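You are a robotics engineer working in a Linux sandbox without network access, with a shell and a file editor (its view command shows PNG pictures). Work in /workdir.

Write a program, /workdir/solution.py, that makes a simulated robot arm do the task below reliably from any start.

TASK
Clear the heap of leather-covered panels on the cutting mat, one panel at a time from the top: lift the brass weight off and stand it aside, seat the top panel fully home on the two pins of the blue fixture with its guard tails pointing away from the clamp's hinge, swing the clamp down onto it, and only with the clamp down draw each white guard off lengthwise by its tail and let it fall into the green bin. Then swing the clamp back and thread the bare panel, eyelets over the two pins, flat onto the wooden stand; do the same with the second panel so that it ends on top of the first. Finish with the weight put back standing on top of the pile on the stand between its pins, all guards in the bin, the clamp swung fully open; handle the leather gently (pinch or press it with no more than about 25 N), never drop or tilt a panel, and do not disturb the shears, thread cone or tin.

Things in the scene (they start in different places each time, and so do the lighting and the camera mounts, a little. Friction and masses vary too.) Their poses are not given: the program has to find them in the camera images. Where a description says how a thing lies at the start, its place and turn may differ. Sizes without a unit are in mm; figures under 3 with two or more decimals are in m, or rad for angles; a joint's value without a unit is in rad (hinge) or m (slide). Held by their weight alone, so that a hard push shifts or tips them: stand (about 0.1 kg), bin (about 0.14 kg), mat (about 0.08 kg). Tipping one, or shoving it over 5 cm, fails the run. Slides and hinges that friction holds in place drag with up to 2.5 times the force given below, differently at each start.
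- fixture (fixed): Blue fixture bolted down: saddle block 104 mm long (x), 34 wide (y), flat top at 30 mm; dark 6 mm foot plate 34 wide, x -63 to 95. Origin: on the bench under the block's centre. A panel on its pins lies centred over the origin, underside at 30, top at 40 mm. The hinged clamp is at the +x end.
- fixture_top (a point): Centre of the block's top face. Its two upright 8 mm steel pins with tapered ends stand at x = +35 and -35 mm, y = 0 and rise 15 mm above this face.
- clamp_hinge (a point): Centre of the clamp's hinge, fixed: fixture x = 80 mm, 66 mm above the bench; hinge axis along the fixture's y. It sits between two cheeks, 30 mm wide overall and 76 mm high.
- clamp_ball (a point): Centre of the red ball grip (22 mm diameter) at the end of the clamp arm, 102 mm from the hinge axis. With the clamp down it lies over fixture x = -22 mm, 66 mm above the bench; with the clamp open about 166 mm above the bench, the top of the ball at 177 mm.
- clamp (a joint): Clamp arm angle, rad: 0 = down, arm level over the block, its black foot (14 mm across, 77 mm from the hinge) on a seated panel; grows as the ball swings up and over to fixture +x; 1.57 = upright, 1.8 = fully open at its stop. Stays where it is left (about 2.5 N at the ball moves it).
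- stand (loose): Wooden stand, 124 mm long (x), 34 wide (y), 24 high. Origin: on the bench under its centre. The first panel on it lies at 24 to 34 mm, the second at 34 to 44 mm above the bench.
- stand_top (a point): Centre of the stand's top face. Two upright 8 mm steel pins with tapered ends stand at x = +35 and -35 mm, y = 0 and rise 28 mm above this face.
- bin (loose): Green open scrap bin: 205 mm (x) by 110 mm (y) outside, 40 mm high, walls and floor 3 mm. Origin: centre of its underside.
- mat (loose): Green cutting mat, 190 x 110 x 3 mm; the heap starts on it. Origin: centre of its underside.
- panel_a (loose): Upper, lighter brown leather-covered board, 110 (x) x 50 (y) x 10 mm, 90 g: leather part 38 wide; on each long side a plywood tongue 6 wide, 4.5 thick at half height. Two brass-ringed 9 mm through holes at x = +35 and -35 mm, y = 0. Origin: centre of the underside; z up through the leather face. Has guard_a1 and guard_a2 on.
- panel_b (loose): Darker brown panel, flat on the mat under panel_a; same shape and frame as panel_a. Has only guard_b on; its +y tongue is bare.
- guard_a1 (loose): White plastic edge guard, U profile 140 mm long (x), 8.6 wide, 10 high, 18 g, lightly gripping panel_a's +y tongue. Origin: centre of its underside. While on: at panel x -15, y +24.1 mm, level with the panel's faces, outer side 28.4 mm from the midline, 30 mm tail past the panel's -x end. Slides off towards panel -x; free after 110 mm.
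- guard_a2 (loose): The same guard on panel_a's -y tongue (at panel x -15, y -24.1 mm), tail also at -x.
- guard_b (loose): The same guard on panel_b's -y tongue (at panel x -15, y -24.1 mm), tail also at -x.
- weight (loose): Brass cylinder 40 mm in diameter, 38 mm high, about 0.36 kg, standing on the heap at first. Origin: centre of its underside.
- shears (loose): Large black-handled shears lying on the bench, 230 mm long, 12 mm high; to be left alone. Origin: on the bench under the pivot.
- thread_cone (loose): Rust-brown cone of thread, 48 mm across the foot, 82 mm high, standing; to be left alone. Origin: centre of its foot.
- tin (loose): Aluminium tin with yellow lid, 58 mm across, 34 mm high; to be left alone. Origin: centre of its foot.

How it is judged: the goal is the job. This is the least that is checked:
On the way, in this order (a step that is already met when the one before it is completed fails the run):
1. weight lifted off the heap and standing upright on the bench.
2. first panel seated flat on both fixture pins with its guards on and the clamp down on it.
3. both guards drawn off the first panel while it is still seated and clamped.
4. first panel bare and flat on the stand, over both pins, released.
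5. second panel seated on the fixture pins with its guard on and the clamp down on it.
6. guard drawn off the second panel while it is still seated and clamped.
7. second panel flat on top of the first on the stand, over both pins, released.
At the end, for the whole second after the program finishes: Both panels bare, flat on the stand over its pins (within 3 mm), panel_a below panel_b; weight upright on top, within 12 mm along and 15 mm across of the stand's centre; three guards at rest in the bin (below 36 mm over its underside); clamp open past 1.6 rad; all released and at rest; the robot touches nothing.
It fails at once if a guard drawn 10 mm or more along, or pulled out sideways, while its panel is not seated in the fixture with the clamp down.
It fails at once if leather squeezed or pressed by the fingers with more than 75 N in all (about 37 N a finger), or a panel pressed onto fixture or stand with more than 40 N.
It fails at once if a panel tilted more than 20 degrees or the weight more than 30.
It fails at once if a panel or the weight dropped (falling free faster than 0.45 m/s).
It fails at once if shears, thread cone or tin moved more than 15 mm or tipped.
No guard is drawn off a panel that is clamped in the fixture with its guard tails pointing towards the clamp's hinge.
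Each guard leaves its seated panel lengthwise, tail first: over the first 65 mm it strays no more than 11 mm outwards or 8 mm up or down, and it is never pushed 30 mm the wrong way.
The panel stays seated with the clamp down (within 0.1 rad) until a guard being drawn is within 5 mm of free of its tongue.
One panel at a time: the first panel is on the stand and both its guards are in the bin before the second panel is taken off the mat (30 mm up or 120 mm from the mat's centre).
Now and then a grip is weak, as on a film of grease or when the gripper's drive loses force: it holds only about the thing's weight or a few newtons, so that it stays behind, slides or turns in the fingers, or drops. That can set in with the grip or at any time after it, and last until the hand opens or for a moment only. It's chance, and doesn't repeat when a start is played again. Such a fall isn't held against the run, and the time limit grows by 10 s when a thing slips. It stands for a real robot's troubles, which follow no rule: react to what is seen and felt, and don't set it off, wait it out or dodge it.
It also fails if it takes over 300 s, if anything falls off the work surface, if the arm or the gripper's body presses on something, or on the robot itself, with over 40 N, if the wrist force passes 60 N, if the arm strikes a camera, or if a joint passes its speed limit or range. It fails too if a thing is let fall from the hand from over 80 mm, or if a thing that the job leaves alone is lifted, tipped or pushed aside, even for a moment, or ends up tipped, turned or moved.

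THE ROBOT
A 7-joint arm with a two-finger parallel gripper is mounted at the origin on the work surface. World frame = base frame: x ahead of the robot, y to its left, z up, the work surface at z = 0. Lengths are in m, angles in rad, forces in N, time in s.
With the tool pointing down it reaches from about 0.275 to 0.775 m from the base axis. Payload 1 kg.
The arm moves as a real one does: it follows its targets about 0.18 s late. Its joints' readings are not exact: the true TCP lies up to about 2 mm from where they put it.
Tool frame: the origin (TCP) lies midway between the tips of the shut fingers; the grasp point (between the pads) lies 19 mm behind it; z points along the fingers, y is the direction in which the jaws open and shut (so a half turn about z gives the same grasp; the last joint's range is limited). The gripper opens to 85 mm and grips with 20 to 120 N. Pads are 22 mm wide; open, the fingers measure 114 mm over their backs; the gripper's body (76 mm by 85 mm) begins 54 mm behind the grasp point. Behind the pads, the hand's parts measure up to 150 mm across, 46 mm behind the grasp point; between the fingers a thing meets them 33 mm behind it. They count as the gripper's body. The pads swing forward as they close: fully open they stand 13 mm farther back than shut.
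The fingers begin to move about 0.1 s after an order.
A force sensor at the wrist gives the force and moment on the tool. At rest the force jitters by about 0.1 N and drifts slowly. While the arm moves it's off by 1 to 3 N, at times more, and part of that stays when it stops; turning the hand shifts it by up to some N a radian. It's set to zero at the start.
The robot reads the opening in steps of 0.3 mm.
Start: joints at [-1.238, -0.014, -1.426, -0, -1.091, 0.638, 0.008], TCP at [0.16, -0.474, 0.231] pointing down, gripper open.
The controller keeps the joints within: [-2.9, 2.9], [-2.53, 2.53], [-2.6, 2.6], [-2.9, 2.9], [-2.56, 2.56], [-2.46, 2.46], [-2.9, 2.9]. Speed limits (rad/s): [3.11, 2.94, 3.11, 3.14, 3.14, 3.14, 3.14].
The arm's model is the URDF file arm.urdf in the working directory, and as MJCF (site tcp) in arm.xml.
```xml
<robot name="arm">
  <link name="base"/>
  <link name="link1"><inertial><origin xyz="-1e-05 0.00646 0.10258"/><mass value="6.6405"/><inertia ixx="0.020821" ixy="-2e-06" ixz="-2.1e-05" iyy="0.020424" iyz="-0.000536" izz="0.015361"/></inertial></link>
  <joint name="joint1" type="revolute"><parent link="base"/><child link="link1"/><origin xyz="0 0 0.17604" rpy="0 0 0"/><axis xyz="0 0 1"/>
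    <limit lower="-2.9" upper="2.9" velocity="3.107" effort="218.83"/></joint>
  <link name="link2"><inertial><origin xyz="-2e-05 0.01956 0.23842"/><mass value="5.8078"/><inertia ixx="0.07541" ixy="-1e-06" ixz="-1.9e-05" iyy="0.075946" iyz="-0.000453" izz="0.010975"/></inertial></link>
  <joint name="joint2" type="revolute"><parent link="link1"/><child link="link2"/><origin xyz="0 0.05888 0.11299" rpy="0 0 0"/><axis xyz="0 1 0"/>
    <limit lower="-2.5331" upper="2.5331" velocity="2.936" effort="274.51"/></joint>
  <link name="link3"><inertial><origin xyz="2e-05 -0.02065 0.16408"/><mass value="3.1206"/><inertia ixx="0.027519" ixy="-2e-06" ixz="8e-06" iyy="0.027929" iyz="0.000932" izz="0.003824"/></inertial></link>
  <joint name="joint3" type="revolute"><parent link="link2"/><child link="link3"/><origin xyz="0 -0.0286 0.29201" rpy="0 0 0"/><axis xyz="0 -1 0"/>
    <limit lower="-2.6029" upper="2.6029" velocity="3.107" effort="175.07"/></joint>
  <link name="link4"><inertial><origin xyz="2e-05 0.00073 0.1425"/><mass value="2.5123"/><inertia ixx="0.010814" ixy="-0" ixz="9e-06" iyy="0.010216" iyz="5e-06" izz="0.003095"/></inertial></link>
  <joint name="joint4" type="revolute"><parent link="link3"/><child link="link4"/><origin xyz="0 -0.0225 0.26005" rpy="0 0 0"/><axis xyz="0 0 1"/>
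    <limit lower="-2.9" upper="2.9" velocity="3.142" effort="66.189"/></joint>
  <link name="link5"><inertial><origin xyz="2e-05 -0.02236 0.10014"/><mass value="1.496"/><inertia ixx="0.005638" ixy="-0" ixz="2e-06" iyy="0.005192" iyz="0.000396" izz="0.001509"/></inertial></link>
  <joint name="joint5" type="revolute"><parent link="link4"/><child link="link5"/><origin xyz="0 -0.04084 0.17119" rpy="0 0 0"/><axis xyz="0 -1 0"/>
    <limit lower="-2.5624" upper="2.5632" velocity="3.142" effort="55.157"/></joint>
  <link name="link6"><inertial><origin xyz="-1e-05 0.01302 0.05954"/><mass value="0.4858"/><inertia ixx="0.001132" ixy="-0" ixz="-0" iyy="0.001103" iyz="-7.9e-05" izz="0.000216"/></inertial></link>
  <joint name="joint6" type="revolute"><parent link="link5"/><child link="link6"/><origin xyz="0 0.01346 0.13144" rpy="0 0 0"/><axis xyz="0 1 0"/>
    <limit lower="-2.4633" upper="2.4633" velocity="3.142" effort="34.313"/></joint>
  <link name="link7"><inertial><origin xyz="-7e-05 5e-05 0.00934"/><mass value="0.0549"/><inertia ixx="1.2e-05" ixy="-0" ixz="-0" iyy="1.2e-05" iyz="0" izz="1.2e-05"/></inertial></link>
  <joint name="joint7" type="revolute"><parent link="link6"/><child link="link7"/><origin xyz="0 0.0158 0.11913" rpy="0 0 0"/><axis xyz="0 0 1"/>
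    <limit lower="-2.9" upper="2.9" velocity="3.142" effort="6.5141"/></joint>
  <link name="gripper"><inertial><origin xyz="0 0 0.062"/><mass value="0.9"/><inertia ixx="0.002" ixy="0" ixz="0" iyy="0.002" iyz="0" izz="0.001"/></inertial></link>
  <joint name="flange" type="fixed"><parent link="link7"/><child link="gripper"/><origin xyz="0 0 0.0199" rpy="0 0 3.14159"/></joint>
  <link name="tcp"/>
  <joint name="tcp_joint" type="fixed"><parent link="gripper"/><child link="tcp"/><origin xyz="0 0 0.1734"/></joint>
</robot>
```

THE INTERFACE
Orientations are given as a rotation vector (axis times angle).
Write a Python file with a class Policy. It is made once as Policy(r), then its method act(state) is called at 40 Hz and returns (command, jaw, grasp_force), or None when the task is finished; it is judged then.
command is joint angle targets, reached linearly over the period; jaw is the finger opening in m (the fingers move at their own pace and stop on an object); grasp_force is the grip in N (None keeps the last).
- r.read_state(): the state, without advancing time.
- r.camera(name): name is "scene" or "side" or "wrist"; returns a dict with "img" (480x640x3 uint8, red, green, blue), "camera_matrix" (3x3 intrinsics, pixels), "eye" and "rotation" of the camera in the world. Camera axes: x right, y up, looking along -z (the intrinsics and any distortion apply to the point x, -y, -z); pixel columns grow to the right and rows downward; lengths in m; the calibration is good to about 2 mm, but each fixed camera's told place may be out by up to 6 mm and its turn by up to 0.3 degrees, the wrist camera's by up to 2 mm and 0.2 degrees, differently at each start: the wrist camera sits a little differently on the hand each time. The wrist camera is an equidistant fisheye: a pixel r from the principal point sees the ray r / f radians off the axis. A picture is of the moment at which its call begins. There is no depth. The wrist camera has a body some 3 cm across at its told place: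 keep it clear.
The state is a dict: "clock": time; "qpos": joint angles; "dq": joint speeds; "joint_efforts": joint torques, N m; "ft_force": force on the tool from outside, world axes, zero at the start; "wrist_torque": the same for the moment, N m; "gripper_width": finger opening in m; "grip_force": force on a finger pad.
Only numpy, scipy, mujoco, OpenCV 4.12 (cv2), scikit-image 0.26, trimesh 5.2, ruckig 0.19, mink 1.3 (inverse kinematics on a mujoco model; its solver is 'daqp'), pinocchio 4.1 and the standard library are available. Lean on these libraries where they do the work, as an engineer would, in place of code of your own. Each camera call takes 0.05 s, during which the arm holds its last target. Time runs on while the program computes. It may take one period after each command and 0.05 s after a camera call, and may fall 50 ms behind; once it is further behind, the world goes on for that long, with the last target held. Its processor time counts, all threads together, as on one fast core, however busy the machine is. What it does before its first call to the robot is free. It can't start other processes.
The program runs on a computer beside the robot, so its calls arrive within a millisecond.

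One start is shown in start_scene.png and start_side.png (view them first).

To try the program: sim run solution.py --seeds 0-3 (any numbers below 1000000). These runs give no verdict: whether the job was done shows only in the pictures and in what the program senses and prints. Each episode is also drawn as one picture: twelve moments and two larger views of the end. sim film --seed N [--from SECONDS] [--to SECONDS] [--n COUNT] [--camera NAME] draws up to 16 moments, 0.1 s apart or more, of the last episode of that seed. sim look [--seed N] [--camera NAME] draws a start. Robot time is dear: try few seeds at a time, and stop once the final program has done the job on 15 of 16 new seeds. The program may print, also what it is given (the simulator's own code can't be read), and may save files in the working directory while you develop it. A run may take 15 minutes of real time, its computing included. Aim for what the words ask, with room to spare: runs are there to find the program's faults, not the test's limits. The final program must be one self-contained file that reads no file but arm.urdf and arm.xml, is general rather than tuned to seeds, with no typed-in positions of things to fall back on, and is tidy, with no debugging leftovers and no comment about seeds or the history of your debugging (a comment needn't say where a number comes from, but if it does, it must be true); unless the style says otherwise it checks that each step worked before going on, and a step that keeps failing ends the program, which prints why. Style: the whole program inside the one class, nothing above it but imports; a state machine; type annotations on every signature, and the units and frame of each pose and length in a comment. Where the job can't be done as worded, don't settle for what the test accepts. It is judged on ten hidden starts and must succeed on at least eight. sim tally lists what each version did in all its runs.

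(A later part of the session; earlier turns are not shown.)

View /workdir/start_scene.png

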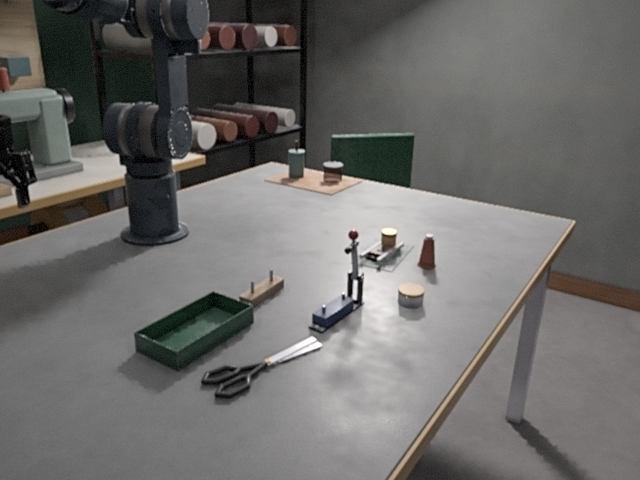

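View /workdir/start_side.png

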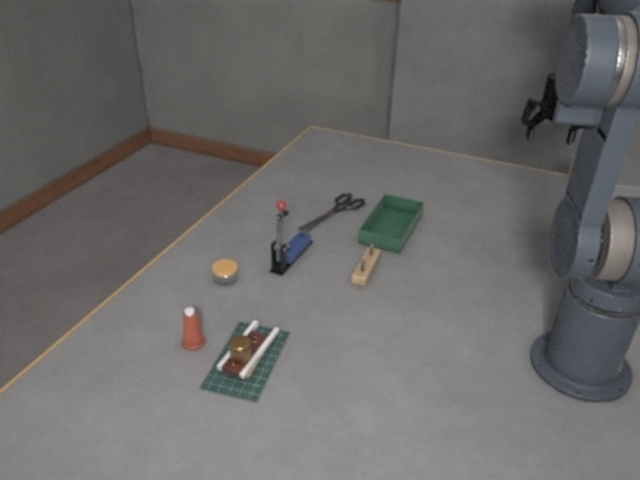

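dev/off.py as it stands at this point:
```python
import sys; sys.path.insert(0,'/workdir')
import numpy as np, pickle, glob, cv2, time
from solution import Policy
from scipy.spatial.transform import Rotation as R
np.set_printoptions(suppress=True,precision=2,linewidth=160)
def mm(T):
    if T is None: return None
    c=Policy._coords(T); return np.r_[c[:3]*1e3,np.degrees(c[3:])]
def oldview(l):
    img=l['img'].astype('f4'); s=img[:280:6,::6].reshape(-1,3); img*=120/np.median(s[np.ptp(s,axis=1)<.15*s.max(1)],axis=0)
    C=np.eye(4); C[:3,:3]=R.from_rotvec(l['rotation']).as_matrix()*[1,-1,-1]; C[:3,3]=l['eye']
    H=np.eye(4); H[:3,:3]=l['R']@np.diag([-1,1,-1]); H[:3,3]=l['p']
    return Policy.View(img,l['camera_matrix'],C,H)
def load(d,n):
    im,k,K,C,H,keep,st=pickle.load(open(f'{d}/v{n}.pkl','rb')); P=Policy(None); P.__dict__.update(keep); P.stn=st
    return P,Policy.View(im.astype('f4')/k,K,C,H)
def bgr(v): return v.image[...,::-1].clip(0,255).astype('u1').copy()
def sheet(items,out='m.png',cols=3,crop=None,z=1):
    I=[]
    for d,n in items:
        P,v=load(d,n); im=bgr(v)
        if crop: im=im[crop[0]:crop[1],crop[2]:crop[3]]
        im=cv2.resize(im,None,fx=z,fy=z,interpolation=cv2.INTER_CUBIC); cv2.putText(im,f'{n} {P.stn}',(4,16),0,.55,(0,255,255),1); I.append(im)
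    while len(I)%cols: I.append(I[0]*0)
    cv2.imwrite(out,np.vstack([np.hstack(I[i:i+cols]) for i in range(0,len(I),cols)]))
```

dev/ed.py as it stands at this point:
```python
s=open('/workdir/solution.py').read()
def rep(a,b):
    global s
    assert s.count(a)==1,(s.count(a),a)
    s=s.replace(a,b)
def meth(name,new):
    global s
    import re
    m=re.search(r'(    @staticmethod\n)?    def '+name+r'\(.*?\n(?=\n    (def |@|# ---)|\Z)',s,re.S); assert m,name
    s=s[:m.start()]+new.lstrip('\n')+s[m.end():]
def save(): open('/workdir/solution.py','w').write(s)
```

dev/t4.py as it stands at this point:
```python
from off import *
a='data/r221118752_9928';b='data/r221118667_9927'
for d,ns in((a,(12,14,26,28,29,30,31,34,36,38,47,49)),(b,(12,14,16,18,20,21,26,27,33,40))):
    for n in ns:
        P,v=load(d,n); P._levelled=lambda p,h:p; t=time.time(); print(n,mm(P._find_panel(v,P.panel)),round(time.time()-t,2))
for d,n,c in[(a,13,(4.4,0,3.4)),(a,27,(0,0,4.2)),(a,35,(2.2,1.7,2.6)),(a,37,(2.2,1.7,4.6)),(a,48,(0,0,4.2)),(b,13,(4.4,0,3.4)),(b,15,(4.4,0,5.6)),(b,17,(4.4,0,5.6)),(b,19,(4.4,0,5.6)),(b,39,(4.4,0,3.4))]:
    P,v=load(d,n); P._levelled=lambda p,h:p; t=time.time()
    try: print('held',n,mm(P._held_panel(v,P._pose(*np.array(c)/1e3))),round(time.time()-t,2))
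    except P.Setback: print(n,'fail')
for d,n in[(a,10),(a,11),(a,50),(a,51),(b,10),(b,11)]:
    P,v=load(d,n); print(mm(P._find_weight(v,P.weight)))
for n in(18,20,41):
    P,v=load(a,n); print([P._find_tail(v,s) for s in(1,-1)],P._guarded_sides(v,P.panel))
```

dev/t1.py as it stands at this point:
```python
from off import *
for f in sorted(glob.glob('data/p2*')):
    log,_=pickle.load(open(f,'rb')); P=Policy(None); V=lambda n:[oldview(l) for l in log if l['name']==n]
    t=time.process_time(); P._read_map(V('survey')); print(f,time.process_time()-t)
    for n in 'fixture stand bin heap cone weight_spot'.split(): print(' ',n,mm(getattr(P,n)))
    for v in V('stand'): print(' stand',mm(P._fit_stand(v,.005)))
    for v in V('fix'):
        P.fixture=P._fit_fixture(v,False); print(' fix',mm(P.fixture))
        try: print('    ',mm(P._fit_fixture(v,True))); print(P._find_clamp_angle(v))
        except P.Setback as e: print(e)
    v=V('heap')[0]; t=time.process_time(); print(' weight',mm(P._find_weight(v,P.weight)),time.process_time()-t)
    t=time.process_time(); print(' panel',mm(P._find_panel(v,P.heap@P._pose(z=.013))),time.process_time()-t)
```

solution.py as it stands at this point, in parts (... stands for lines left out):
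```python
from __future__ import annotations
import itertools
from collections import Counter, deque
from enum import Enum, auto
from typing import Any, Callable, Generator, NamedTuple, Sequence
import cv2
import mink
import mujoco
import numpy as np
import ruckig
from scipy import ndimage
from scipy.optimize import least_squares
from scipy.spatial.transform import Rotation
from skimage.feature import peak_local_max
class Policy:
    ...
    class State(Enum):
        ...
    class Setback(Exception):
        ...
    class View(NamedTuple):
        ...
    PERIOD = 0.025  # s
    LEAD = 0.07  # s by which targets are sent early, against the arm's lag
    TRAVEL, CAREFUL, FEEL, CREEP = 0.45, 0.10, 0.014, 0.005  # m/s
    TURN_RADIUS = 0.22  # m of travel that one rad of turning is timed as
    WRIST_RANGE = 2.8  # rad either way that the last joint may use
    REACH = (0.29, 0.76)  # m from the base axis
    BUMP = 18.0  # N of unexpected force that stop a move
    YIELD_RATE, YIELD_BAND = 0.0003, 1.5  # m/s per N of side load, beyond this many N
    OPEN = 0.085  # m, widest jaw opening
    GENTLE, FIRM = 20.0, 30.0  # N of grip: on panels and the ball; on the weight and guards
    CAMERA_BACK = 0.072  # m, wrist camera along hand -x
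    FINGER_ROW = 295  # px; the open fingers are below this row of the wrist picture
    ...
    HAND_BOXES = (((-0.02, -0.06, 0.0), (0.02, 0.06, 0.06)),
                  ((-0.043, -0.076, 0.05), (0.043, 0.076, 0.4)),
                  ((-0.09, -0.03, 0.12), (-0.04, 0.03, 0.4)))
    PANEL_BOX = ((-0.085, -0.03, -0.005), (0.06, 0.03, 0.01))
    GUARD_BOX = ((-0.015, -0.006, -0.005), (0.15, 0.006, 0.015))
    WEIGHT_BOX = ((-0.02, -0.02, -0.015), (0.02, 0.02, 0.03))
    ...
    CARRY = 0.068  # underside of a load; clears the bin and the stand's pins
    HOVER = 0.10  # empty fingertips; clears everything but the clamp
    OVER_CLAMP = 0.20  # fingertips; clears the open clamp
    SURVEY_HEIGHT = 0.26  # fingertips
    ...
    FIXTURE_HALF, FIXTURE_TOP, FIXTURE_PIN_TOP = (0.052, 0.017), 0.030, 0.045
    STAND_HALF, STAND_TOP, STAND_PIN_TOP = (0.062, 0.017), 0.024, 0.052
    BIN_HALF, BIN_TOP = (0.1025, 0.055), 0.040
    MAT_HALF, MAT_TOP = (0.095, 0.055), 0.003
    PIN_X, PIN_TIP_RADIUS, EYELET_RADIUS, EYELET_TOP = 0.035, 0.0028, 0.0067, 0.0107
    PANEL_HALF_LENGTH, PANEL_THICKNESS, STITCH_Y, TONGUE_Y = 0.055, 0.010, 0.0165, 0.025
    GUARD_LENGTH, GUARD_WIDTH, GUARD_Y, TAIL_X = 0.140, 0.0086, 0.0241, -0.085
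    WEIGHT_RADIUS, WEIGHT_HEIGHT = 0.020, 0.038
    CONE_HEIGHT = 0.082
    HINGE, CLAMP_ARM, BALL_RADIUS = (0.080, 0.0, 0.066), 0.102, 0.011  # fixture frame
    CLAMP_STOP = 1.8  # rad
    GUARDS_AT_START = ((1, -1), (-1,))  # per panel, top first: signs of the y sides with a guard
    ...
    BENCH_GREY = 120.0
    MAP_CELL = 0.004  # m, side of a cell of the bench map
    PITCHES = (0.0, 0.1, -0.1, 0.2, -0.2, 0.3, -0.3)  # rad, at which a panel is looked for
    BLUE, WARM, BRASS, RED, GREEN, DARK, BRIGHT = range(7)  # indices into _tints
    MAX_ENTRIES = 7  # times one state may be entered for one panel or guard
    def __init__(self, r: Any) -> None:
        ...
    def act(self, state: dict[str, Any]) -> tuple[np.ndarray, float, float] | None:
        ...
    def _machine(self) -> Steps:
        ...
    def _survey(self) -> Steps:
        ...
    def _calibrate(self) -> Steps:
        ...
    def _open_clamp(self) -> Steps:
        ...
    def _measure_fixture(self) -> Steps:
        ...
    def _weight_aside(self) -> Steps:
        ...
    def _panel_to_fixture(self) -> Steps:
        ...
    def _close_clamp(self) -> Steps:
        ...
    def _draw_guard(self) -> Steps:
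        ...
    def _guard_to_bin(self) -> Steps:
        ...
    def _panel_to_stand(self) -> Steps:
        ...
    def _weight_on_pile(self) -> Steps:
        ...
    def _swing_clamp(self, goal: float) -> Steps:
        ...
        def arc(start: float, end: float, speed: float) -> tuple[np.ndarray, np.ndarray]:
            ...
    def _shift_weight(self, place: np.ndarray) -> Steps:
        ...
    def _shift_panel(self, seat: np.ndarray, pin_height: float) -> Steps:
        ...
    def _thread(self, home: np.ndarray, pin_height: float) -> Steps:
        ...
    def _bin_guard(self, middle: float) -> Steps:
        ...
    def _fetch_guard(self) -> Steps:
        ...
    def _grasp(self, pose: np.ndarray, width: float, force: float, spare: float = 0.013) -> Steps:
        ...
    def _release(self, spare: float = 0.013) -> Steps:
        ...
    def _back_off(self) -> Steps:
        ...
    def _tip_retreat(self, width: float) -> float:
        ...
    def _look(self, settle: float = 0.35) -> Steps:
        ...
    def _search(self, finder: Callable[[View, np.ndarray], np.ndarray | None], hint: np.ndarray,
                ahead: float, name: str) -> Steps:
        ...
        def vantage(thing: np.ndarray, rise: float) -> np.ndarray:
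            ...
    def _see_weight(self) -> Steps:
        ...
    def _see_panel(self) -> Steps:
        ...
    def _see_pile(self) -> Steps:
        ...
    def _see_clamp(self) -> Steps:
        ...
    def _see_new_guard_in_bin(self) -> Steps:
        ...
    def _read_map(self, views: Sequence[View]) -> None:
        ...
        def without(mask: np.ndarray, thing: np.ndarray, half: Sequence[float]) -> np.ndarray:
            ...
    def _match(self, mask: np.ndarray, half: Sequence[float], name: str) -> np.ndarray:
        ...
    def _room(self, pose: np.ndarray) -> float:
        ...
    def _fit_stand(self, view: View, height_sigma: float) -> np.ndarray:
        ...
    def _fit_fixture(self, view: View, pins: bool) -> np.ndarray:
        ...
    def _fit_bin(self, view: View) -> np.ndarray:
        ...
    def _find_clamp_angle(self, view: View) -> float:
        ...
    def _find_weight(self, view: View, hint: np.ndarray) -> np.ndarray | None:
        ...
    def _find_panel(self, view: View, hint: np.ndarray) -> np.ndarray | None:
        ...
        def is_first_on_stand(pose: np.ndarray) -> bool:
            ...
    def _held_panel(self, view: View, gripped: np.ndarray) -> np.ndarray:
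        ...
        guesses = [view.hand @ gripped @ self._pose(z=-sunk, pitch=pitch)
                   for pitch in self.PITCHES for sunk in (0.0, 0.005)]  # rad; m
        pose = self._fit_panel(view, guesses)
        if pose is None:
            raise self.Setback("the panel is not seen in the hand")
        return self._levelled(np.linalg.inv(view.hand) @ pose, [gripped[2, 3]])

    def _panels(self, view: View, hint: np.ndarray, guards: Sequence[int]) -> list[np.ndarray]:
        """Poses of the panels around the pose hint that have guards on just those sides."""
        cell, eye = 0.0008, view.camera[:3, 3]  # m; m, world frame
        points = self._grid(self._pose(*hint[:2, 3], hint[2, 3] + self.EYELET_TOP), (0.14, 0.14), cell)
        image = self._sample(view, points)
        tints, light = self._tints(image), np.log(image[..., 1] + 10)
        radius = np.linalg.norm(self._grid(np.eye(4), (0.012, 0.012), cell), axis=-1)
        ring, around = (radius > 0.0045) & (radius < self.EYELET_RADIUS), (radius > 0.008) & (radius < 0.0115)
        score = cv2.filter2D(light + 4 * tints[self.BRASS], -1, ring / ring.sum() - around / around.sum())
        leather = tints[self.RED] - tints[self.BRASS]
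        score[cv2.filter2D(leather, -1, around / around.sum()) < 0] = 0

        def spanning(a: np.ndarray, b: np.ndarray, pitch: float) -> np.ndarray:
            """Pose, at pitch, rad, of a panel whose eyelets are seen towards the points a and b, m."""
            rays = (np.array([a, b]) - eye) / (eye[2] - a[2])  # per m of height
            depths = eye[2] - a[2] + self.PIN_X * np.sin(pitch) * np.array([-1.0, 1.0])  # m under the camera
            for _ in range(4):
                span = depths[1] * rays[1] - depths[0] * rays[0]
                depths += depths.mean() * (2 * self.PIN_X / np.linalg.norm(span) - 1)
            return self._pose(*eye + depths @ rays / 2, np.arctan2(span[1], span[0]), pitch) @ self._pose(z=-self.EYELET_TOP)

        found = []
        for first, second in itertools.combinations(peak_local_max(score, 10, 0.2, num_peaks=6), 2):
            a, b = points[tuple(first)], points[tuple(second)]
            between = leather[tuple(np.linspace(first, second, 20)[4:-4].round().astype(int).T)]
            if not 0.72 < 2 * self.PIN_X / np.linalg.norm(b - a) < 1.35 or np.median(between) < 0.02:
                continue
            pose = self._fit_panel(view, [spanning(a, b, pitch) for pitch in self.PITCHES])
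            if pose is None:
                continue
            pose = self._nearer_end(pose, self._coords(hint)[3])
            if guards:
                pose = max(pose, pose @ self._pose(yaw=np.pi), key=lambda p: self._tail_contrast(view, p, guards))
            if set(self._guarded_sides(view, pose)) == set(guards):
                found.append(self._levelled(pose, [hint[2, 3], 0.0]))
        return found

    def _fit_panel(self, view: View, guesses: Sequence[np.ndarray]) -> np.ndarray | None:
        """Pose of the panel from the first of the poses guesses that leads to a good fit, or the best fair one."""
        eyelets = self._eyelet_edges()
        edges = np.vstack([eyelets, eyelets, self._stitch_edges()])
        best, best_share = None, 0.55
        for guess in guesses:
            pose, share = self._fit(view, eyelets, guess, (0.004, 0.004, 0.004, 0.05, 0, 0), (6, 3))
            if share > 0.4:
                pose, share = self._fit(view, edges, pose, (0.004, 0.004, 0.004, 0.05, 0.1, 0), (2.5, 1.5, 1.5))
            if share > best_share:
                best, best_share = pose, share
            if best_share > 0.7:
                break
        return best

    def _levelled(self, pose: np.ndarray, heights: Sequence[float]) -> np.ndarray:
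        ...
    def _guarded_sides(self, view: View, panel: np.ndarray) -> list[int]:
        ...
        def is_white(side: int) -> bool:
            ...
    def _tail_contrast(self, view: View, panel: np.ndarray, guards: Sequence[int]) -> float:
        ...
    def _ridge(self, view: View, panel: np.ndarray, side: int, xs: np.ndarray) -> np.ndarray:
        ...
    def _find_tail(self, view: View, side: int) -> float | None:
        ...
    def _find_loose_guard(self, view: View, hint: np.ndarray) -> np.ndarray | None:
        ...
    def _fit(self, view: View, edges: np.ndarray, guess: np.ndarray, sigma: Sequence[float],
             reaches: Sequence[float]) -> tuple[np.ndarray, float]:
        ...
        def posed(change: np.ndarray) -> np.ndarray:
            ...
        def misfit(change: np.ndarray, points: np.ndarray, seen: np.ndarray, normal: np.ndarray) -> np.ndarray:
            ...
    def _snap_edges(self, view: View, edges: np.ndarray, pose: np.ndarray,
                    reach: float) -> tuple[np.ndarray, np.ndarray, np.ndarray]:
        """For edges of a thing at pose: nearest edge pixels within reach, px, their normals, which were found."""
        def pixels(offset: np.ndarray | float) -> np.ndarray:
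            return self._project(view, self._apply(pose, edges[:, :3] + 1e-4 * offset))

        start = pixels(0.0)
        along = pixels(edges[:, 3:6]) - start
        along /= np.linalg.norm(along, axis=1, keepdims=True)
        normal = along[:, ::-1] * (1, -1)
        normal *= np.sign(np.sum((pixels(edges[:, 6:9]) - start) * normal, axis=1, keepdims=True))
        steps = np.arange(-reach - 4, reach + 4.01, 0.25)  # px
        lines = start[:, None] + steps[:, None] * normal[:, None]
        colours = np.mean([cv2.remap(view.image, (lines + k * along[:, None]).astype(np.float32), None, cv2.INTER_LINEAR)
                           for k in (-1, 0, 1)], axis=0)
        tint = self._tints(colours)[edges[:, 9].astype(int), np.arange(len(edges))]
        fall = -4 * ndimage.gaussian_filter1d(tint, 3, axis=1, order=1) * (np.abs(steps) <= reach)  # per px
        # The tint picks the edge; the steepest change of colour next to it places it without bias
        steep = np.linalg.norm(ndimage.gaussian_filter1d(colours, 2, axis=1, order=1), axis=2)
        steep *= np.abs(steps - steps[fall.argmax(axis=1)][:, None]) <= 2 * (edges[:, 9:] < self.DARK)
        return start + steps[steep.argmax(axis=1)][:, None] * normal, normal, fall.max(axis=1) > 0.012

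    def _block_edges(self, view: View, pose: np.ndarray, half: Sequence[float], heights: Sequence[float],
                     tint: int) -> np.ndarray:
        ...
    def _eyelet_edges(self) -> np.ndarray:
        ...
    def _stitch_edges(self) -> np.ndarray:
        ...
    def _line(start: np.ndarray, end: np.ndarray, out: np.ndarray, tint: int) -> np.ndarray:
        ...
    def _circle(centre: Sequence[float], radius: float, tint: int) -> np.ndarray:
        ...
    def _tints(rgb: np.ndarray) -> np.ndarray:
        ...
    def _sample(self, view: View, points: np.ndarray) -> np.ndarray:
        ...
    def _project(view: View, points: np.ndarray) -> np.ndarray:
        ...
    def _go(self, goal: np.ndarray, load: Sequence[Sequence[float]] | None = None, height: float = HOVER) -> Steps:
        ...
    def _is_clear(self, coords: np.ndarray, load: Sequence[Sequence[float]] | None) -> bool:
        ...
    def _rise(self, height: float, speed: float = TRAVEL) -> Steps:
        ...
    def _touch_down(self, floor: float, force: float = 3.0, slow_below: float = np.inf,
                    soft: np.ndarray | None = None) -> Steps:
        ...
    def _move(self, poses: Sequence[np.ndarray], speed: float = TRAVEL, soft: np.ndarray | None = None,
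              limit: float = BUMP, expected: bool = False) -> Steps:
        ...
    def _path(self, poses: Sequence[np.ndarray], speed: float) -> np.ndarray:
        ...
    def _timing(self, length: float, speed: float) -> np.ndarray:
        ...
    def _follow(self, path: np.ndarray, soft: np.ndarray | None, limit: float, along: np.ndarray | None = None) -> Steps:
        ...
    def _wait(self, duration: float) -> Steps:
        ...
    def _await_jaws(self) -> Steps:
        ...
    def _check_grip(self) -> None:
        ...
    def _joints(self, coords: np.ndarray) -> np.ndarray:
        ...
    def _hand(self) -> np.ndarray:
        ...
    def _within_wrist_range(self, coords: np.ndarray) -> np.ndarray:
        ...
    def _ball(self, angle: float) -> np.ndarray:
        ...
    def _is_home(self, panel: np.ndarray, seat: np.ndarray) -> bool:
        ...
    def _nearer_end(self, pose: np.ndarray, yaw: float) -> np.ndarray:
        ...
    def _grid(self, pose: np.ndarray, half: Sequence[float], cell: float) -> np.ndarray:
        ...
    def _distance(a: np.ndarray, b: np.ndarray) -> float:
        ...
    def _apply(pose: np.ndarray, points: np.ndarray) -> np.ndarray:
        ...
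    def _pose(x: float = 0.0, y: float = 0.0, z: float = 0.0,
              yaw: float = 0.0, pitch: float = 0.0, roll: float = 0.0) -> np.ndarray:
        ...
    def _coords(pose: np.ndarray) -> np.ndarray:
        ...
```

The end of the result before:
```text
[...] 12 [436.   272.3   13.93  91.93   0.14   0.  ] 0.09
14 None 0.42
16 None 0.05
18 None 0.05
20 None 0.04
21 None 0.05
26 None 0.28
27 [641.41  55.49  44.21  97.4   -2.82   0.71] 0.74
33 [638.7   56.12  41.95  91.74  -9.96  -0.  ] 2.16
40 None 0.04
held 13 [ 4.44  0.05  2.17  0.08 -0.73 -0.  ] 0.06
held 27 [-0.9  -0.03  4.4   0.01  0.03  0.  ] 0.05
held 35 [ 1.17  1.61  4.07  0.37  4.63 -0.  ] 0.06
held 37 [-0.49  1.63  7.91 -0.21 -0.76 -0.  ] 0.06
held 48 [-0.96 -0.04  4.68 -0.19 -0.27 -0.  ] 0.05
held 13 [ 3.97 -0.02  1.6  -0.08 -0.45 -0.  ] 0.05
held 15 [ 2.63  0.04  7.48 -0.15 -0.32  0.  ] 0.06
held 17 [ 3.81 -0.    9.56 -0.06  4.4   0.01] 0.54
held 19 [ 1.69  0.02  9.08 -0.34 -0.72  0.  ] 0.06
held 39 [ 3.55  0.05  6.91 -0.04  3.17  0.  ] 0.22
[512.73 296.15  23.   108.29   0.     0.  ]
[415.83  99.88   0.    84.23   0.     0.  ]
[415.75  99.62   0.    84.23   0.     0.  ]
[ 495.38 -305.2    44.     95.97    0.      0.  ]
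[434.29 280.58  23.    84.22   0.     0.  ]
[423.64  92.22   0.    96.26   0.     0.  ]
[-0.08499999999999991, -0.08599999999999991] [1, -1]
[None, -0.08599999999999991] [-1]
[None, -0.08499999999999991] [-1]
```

```bash
cd /workdir; cat > dev/t5.py <<'E'
from off import *
import solution
a='data/r221118752_9928';b='data/r221118667_9927'
pl=solution.peak_local_max; ims=[]
def spy(score,*a,**k):
    r=pl(score,*a,**k); print('  peaks',[(tuple(map(int,p)),round(float(score[tuple(p)]),2)) for p in r]); ims.append(np.clip(score*300+60,0,255).astype('u1')); return r
solution.peak_local_max=spy
for d,n in((a,28),(a,30),(b,14),(b,16),(b,20),(b,33)):
    P,v=load(d,n); f=P._fit
    def g(*a):
        r=f(*a); print('   fit',len(a[1]),mm(r[0]),round(r[1],2)); return r
    P._fit=g; print(n,mm(P.panel)); print(mm(P._find_panel(v,P.panel)))
cv2.imwrite('m.png',np.hstack(ims))
E
python dev/t5.py
```

View /workdir/m.png

```text
28 [ 494.78 -304.15   60.84   96.13    0.01   -0.03]
  peaks [((54, 297), 0.67), ((209, 310), 0.64), ((242, 273), 0.54), ((331, 274), 0.52), ((51, 278), 0.51), ((284, 336), 0.49)]
None
30 [508.   304.     3.   108.29   0.     0.  ]
  peaks [((185, 147), 0.75), ((163, 232), 0.66), ((332, 14), 0.65), ((210, 161), 0.35), ((215, 141), 0.34), ((167, 128), 0.28)]
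   fit 64 [507.4  315.14   5.73 105.05   0.     0.  ] 1.0
   fit 240 [511.44 306.29  48.99 105.96  21.86   0.  ] 0.5
   fit 64 [508.11 313.42  12.78 105.27   5.73   0.06] 1.0
   fit 240 [511.39 305.99  49.84 106.13  21.19   0.15] 0.56
   fit 64 [506.95 316.31   1.98 104.84  -5.73  -0.05] 0.97
   fit 240 [506.77 316.66   1.65 104.8   -9.5   -0.05] 0.67
   fit 64 [509.02 311.26  22.44 105.55  11.46   0.13] 0.97
   fit 240 [511.44 305.89  49.29 106.07  21.63   0.23] 0.55
   fit 64 [506.8  316.98   1.76 104.61 -11.46  -0.1 ] 0.94
   fit 240 [506.77 316.83   1.77 104.64 -10.83  -0.1 ] 0.7
   fit 64 [510.21 308.71  34.6  105.81  17.19   0.2 ] 0.86
   fit 240 [511.38 306.05  48.71 105.99  21.45   0.26] 0.54
   fit 64 [506.85 317.07   4.98 104.41 -17.19  -0.15] 0.89
   fit 240 [506.82 316.98   3.79 104.47 -14.98  -0.17] 0.66
   fit 64 [517.45 321.84  -0.89 -55.37   0.     0.  ] 0.72
   fit 240 [516.09 323.67   5.76 -52.85  25.91  -0.  ] 0.4
   fit 64 [516.78 323.2   -5.92 -55.16   5.73   0.1 ] 0.72
   fit 240 [517.56 319.    10.63 -56.14  11.14   0.  ] 0.43
   fit 64 [518.27 319.89   7.07 -55.6   -5.73  -0.12] 0.69
   fit 240 [517.63 319.61   9.69 -55.38  12.62  -0.15] 0.43
   fit 64 [516.51 323.64  -5.21 -54.73  11.46   0.22] 0.69
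   fit 240 [516.4  322.79   5.84 -53.82  22.88   0.41] 0.45
   fit 64 [519.12 317.8   17.16 -55.66 -11.46  -0.3 ] 0.58
   fit 240 [518.   318.56  11.93 -55.75   9.32  -0.3 ] 0.43
   fit 64 [516.2  323.94  -3.18 -54.33  17.19   0.34] 0.69
   fit 240 [517.04 320.44   8.5  -55.32  16.39   0.05] 0.43
   fit 64 [521.94 312.92  40.17 -54.3  -17.16  -0.95] 0.62
   fit 240 [520.69 314.    28.92 -55.24  -4.17  -0.69] 0.43
   fit 64 [522.82 307.2   52.   -56.77   0.     0.  ] 0.38
   fit 64 [522.31 308.25  48.09 -56.57   5.72   0.35] 0.38
   fit 64 [523.37 305.94  57.85 -56.97  -5.72  -0.35] 0.44
   fit 240 [521.41 307.34  51.92 -57.99  -9.3   -0.25] 0.39
   fit 64 [521.59 308.45  47.77 -56.88  11.44   0.58] 0.36
   fit 64 [524.32 304.05  67.8  -57.02 -11.44  -0.73] 0.44
   fit 240 [523.39 304.58  65.74 -56.   -12.57  -0.93] 0.3
   fit 64 [521.39 308.94  49.29 -56.5   17.17   0.9 ] 0.34
   fit 64 [525.93 299.72  87.06 -57.87 -17.17  -0.91] 0.44
   fit 240 [525.84 299.88  87.09 -58.03 -17.69  -0.86] 0.25
   fit 64 [503.4  298.7   61.05 -90.53   0.     0.  ] 0.39
   fit 64 [503.33 299.51  58.31 -91.08   5.72  -0.27] 0.36
   fit 64 [503.1  297.52  66.82 -91.04  -5.72   0.38] 0.44
   fit 240 [504.01 295.36  78.05 -90.21 -12.46   0.3 ] 0.29
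   fit 64 [503.51 299.81  59.11 -91.83  11.44  -0.59] 0.38
   fit 64 [503.66 298.28  66.57 -89.95 -11.44   0.64] 0.53
   fit 240 [501.46 299.94  60.41 -92.27 -11.4    1.1 ] 0.38
   fit 64 [503.98 299.88  62.51 -92.94  17.16  -1.03] 0.39
   fit 64 [507.98 295.49  80.94 -84.2  -17.18  -0.58] 0.52
   fit 240 [509.42 293.66  92.09 -83.27 -21.91  -0.85] 0.32
[506.77 316.83   1.77 104.64 -10.83  -0.1 ]
14 [641.28  57.59  28.24  96.85   0.02  -0.03]
  peaks [((44, 311), 0.9), ((131, 306), 0.75), ((200, 321), 0.71), ((67, 304), 0.66), ((169, 219), 0.66), ((40, 290), 0.65)]
   fit 64 [623.78 118.27  41.13 -65.61   0.     0.  ] 0.62
   fit 240 [622.14 124.41  33.   -65.38   4.13   0.  ] 0.35
   fit 64 [621.86 125.74  31.81 -65.48   5.73   0.03] 0.56
   fit 240 [622.09 124.45  32.57 -65.26   3.82   0.06] 0.38
   fit 64 [627.1  107.44  56.7  -65.46  -5.73  -0.15] 0.48
   fit 240 [622.17 124.34  32.91 -65.45   3.92  -0.16] 0.33
   fit 64 [619.64 132.94  21.88 -65.2   11.46   0.  ] 0.44
   fit 240 [622.08 124.46  32.55 -65.29   3.84  -0.01] 0.37
   fit 64 [629.2   94.93  73.62 -67.8  -11.46   0.04] 0.41
   fit 240 [629.23  94.97  73.71 -67.91 -11.2    0.06] 0.23
   fit 64 [617.22 140.3   10.86 -64.81  17.19  -0.06] 0.45
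   fit 240 [621.96 124.57  32.31 -65.17   3.91  -0.18] 0.38
   fit 64 [632.33  81.51  92.34 -68.82 -17.19   0.18] 0.36
None
16 [641.35  57.37  53.42  96.85   0.05  -0.04]
  peaks [((53, 298), 0.89), ((200, 307), 0.72), ((177, 291), 0.69), ((170, 238), 0.68), ((50, 278), 0.67), ((74, 291), 0.67)]
None
20 [641.42  57.35  53.5   96.84   0.03  -0.05]
  peaks [((53, 299), 0.88), ((171, 210), 0.77), ((177, 292), 0.71), ((208, 312), 0.7), ((50, 279), 0.67), ((74, 292), 0.66)]
None
33 [641.42  57.35  53.5   96.84   0.03  -0.05]
  peaks [((200, 231), 0.69), ((173, 212), 0.58), ((183, 127), 0.56), ((217, 99), 0.48), ((212, 146), 0.44), ((214, 128), 0.43)]
   fit 64 [ 674.15   51.33   97.34 -101.1     0.      0.  ] 0.45
   fit 240 [ 674.73   51.78  101.16 -108.52   18.79    0.  ] 0.36
   fit 64 [ 672.65   52.12   95.83 -102.65    5.73   -0.08] 0.42
   fit 240 [ 674.54   51.84  101.06 -108.38   18.55   -0.67] 0.35
   fit 64 [675.24  50.09 102.3  -96.39  -5.73  -0.03] 0.44
   fit 240 [ 674.4    51.78  100.33 -108.06   18.78    1.23] 0.42
   fit 64 [ 673.21   52.25   96.94 -105.58   11.46   -0.22] 0.47
   fit 240 [ 674.4    51.87  100.69 -108.15   18.09   -0.74] 0.38
   fit 64 [678.95  47.94 110.79 -93.34 -11.46  -0.15] 0.36
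   fit 64 [ 674.44   51.87  100.14 -107.86   17.19   -0.2 ] 0.55
   fit 240 [ 674.41   51.87  100.6  -108.09   17.91   -0.27] 0.36
   fit 64 [683.53  45.24 121.37 -89.97 -17.18  -0.42] 0.47
   fit 240 [681.76  46.36 117.29 -91.16 -14.82  -0.07] 0.3
   fit 64 [641.24  54.15  47.52 -83.29   0.     0.  ] 1.0
   fit 240 [660.93  44.41  90.46 -75.05 -18.61  -0.  ] 0.55
   fit 64 [639.01  55.64  42.63 -85.88   5.73  -0.01] 0.98
   fit 240 [662.48  43.8   93.31 -75.08 -19.2    1.17] 0.51
   fit 64 [645.24  51.97  56.32 -80.83  -5.73   0.  ] 0.94
   fit 240 [660.51  44.3   90.09 -75.27 -18.29  -0.57] 0.51
   fit 64 [638.44  56.39  41.53 -88.6   11.46  -0.07] 0.92
   fit 240 [638.7   56.12  41.95 -88.26   9.96   0.  ] 0.64
   fit 64 [650.67  49.13  67.99 -78.38 -11.46   0.01] 0.92
   fit 240 [660.65  44.22  90.33 -75.18 -18.41  -0.63] 0.48
   fit 64 [639.65  56.47  44.35 -91.37  17.19  -0.14] 0.86
   fit 240 [639.49  56.3   43.96 -90.72  15.74   0.05] 0.56
   fit 64 [657.77  45.79  83.02 -75.72 -17.19   0.01] 0.7
   fit 240 [661.3   44.14  91.37 -75.2  -18.59  -0.14] 0.48
   fit 64 [682.67  33.55 119.01 -68.06   0.     0.  ] 0.38
   fit 64 [680.56  34.87 112.26 -70.81   5.73  -0.02] 0.34
   fit 64 [685.93  31.93 126.83 -66.28  -5.73  -0.06] 0.44
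   fit 240 [690.34  30.33 137.79 -63.51 -13.34  -0.34] 0.29
   fit 64 [679.9   35.68 109.93 -72.89  11.46  -0.08] 0.36
   fit 64 [690.68  29.65 138.14 -64.17 -11.46  -0.16] 0.44
   fit 240 [691.17  30.04 139.72 -62.99 -14.51  -0.39] 0.3
   fit 64 [679.74  36.21 109.31 -74.91  17.19  -0.12] 0.38
   fit 64 [698.56  24.82 157.91 -63.13 -17.19   0.05] 0.31
   fit 64 [646.16  63.99  30.55 -60.51   0.     0.  ] 0.55
   fit 240 [663.1   54.27  69.95 -57.28 -12.65   0.  ] 0.37
   fit 64 [641.09  67.27  18.68 -62.2    5.73  -0.14] 0.45
   fit 240 [658.06  56.68  58.55 -58.78  -8.76   0.21] 0.37
   fit 64 [652.49  60.3   45.31 -58.92  -5.73   0.09] 0.58
   fit 240 [663.67  53.9   71.67 -57.19 -13.52  -0.08] 0.36
   fit 64 [640.49  67.14  17.58 -64.33  11.45  -0.4 ] 0.55
   fit 240 [644.04  65.33  27.87 -69.39  26.55  -1.46] 0.4
   fit 64 [657.76  57.93  57.48 -57.03 -11.46   0.1 ] 0.56
   fit 240 [663.41  54.18  70.49 -57.17 -12.9    0.12] 0.38
   fit 64 [639.34  68.01  15.48 -65.95  17.18  -0.63] 0.59
   fit 240 [643.46  65.44  26.05 -68.5   23.59  -1.39] 0.41
   fit 64 [664.84  54.7   73.67 -54.96 -17.19  -0.02] 0.55
   fit 240 [664.83  54.58  73.7  -55.1  -16.24   0.02] 0.33
   fit 64 [663.46  50.19  70.92 -64.04   0.     0.  ] 0.69
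   fit 240 [661.49  51.44  66.51 -64.4    1.47   0.  ] 0.44
   fit 64 [660.03  52.17  63.17 -65.63   5.73  -0.  ] 0.7
   fit 240 [660.31  51.96  64.05 -65.28   3.95   0.03] 0.42
   fit 64 [668.06  47.5   81.9  -62.67  -5.73   0.03] 0.67
   fit 240 [665.77  48.77  76.92 -63.15  -4.44   0.08] 0.42
   fit 64 [657.87  53.65  58.4  -67.32  11.46  -0.  ] 0.75
   fit 240 [660.18  51.86  63.92 -66.04   5.46   0.25] 0.44
   fit 64 [675.03  43.45  98.49 -61.36 -11.46   0.14] 0.53
   fit 240 [665.26  49.09  75.34 -63.5   -2.91   0.57] 0.43
   fit 64 [656.92  54.66  56.6  -69.    17.19   0.02] 0.77
   fit 240 [661.11  51.49  65.62 -65.65   4.36   1.03] 0.46
   fit 64 [682.84  38.88 117.47 -59.99 -17.19   0.32] 0.52
   fit 240 [681.72  39.55 114.88 -60.66 -16.23   0.52] 0.34
[638.7   56.12  41.95  91.74  -9.96  -0.  ]
```

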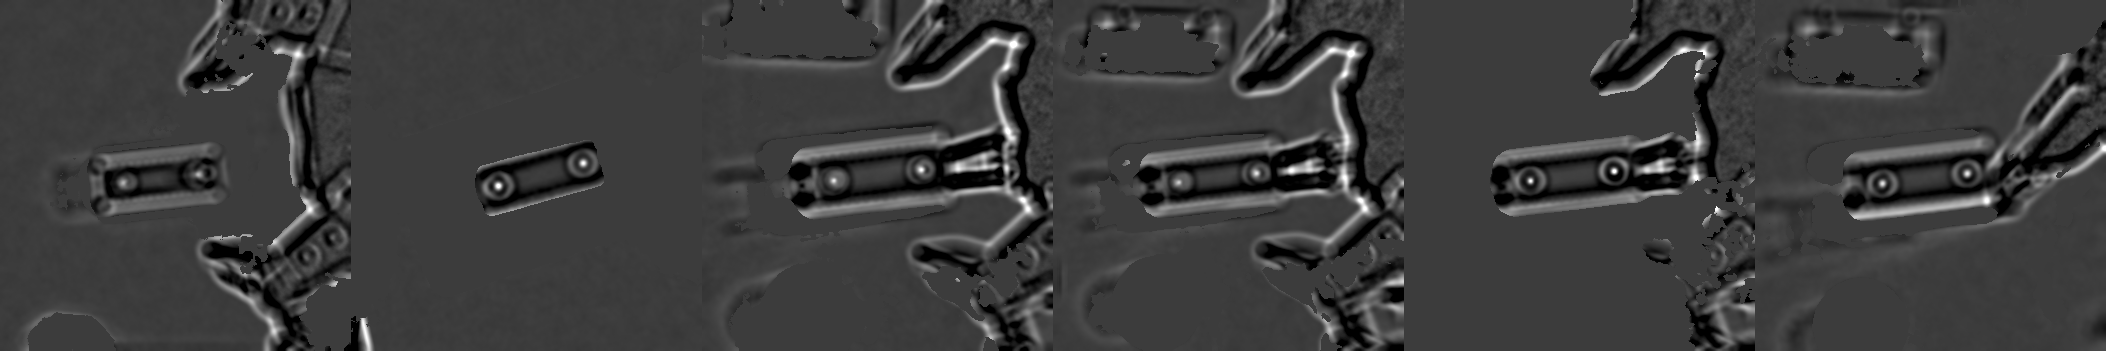

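```bash
cd /workdir/dev; python - <<'E'
from ed import *
meth('_panels','''
    def _panels(self, view: View, hint: np.ndarray, guards: Sequence[int]) -> list[np.ndarray]:
        """Poses of the panels around the pose hint that have guards on just those sides."""
        found = []
        for a, b in self._eyelet_pairs(view, hint):
            pose = self._fit_panel(view, [self._spanning(view, a, b, pitch) for pitch in self.PITCHES])
            if pose is None:
                continue
            pose = self._nearer_end(pose, self._coords(hint)[3])
            if guards:
                pose = max(pose, pose @ self._pose(yaw=np.pi), key=lambda p: self._tail_contrast(view, p, guards))
            if set(self._guarded_sides(view, pose)) == set(guards):
                found.append(self._levelled(pose, [hint[2, 3], 0.0]))
        return found

    def _eyelet_pairs(self, view: View, hint: np.ndarray) -> list[np.ndarray]:
        """Pairs of brass rings with leather between them, as points, m, world frame, around the pose hint."""
        cell = 0.0008  # m
        height = np.clip(hint[2, 3], 0.005, self.FIXTURE_TOP) + self.EYELET_TOP  # m, at which they are assumed to be
        points = self._grid(self._pose(*hint[:2, 3], height), (0.14, 0.14), cell)
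        image = self._sample(view, points)
        tints = self._tints(image)
        brassy, leather = np.log(image[..., 1] + 20) + 3 * tints[self.BRASS], tints[self.RED] - tints[self.BRASS]
        x, y, _ = np.moveaxis(self._grid(np.eye(4), (0.012, 0.012), cell), -1, 0)
        radius, sector = np.hypot(x, y), np.floor(np.arctan2(y, x) / np.pi * 3) % 6
        contrasts = []
        for k in range(6):
            ring, around = ((sector == k) & (low < radius) & (radius < high) for low, high in ((0.004, 0.0067), (0.008, 0.011)))
            contrasts.append(cv2.filter2D(brassy, -1, ring / ring.sum() - around / around.sum()))
        score = np.sort(contrasts, axis=0)[:2].mean(axis=0)  # high only where it is a ring all round
        pairs = []
        for cells in itertools.combinations(peak_local_max(score, 10, 0.08, num_peaks=8), 2):
            pair = points[tuple(np.transpose(cells))]
            between = leather[tuple(np.linspace(*cells, 20)[4:-4].round().astype(int).T)]
            if 0.75 < np.linalg.norm(pair[1] - pair[0]) / (2 * self.PIN_X) < 1.3 and np.quantile(between, 0.3) > 0.015:
                pairs.append(pair)
        return pairs

    def _spanning(self, view: View, a: np.ndarray, b: np.ndarray, pitch: float) -> np.ndarray:
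        """Pose of a panel at pitch, rad, whose eyelets are seen towards the level points a, b, m, world frame."""
        eye = view.camera[:3, 3]  # m, world frame
        rays = (np.array([a, b]) - eye) / (eye[2] - a[2])  # per m of height
        depths = eye[2] - a[2] + self.PIN_X * np.sin(pitch) * np.array([-1.0, 1.0])  # m under the camera
        for _ in range(4):
            span = depths[1] * rays[1] - depths[0] * rays[0]
            depths += depths.mean() * (2 * self.PIN_X / np.linalg.norm(span) - 1)
        return self._pose(*eye + depths @ rays / 2, np.arctan2(span[1], span[0]), pitch) @ self._pose(z=-self.EYELET_TOP)
''')
rep("""        fall = -4 * ndimage.gaussian_filter1d(tint, 3, axis=1, order=1) * (np.abs(steps) <= reach)  # per px
""","""        fall = -4 * ndimage.gaussian_filter1d(tint, 3, axis=1, order=1)  # per px
        fall *= (np.abs(steps) <= reach) & (fall == ndimage.maximum_filter1d(fall, 3, axis=1))
""")
rep("            if share > 0.4:\n                pose, share = self._fit(view, edges,","            if share < 0.5:\n                continue\n            pose, share = self._fit(view, edges,")
rep("fall.max(axis=1) > 0.012","fall.max(axis=1) > 0.008")
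save()
E
cd ..; python dev/t4.py; python dev/t1.py | grep -A1 -E "stand \[|fix \["|grep -v -e bin -e '^--'
```

```text
12 [507.86 315.63  14.6  108.     0.04  -0.  ] 1.4
14 [657.37 -40.19  31.85  84.18   0.58   0.  ] 0.13
26 [657.49 -40.12  31.34  83.93   0.24  -0.  ] 0.39
28 [ 494.32 -304.71   24.31   96.16   -0.87    0.  ] 0.64
29 [507.45 315.46   4.06 105.03  -0.29   0.  ] 0.91
30 [506.84 316.47   1.66 104.84  -7.52   0.  ] 1.25
31 [507.43 315.56   3.56 105.01  -0.8    0.  ] 0.68
34 [507.45 315.58   3.59 105.01  -0.75   0.  ] 0.99
36 [657.42 -38.78  30.81  84.17  -0.49   0.  ] 0.27
38 [657.21 -39.43  31.22  84.42  -0.08  -0.  ] 0.13
47 [657.02 -39.99  31.37  84.14   0.09   0.  ] 0.13
49 [ 494.65 -305.8    34.5    96.03   -0.65    0.  ] 1.33
12 [435.99 272.28  13.97  91.95   0.18   0.  ] 0.28
14 [641.3   56.99  30.83  97.     0.24   0.  ] 0.29
16 [641.11  56.52  30.69  96.68   0.21   0.  ] 0.31
18 [641.08  57.57  30.79  96.76  -0.02   0.  ] 0.31
20 [641.15  54.56  45.87  96.57   0.09   0.  ] 0.14
21 [641.2   54.94  46.44  96.56  -0.05   0.  ] 0.14
26 None 1.6
27 [641.94  55.98  42.78  97.81  -3.97   0.  ] 0.38
33 [639.    55.68  42.45  93.57  -6.14  -0.52] 0.54
40 [641.12  56.84  30.8   96.87   0.31   0.  ] 0.3
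held 13 [ 4.43  0.05  2.18  0.09 -0.72 -0.  ] 0.05
held 27 [-0.99 -0.03  4.54  0.    0.1   0.  ] 0.05
held 35 [1.3  1.64 3.86 0.3  4.47 0.  ] 0.06
held 37 [-0.47  1.62  7.84 -0.24 -0.77  0.  ] 0.05
held 48 [-0.99 -0.04  4.74 -0.19 -0.19 -0.  ] 0.06
held 13 [ 3.97 -0.02  1.6  -0.09 -0.43  0.  ] 0.06
held 15 [ 2.64  0.02  7.5  -0.16 -0.27  0.  ] 0.06
held 17 [ 3.78 -0.03  9.58 -0.09  4.45 -0.01] 0.44
held 19 [ 1.62  0.01  9.16 -0.34 -0.79  0.  ] 0.09
held 39 [ 3.54  0.05  6.95 -0.04  3.18  0.  ] 0.05
[512.72 296.14  23.   108.29   0.     0.  ]
[415.87  99.93   0.    84.23   0.     0.  ]
[415.77  99.66   0.    84.23   0.     0.  ]
[ 495.35 -305.15   44.     95.97    0.      0.  ]
[434.25 280.63  23.    84.22   0.     0.  ]
[423.52  92.24   0.    96.26   0.     0.  ]
[-0.08499999999999991, -0.08599999999999991] [1, -1]
[None, -0.08599999999999991] [-1]
[None, -0.08499999999999991] [-1]
  stand [504.     8.     0.    88.24   0.     0.  ]
 stand [503.57   8.09  -0.79  87.93   0.     0.  ]
 stand [502.54   7.57   0.01  88.02   0.     0.  ]
 fix [641.3   57.04   0.    96.81   0.     0.  ]
     [641.23  57.28   0.    96.8    0.     0.  ]
 fix [641.18  57.68   0.    96.96   0.     0.  ]
     [641.12  57.7    0.    96.88   0.     0.  ]
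  stand [508.    36.     0.    88.24   0.     0.  ]
 stand [505.84  34.25  -0.02  87.23   0.     0.  ]
 stand [507.04  34.61   0.88  87.17   0.     0.  ]
 fix [648.    36.32   0.    87.52   0.     0.  ]
     [647.48  36.14   0.    87.08   0.     0.  ]
 fix [647.33  37.34   0.    86.27   0.     0.  ]
     [647.21  36.94   0.    87.2    0.     0.  ]
  stand [ 496.   -304.      0.     96.26    0.      0.  ]
 stand [ 494.16 -301.65   -7.02   95.74    0.      0.  ]
 stand [ 494.05 -304.47    0.22   96.12    0.      0.  ]
 fix [657.56 -39.29   0.    84.05   0.     0.  ]
     [657.54 -39.32   0.    83.97   0.     0.  ]
 fix [657.19 -38.44   0.    84.01   0.     0.  ]
     [657.12 -38.89   0.    84.03   0.     0.  ]
  stand [484.    72.     0.    84.22   0.     0.  ]
 stand [485.18  71.8   -0.94  82.34   0.     0.  ]
 stand [487.    75.63  -1.38  82.29   0.     0.  ]
 fix [674.85 111.69   0.    85.41   0.     0.  ]
     [674.97 111.74   0.    85.21   0.     0.  ]
 fix [675.15 111.78   0.    85.     0.     0.  ]
     [675.2  111.81   0.    85.09   0.     0.  ]
```

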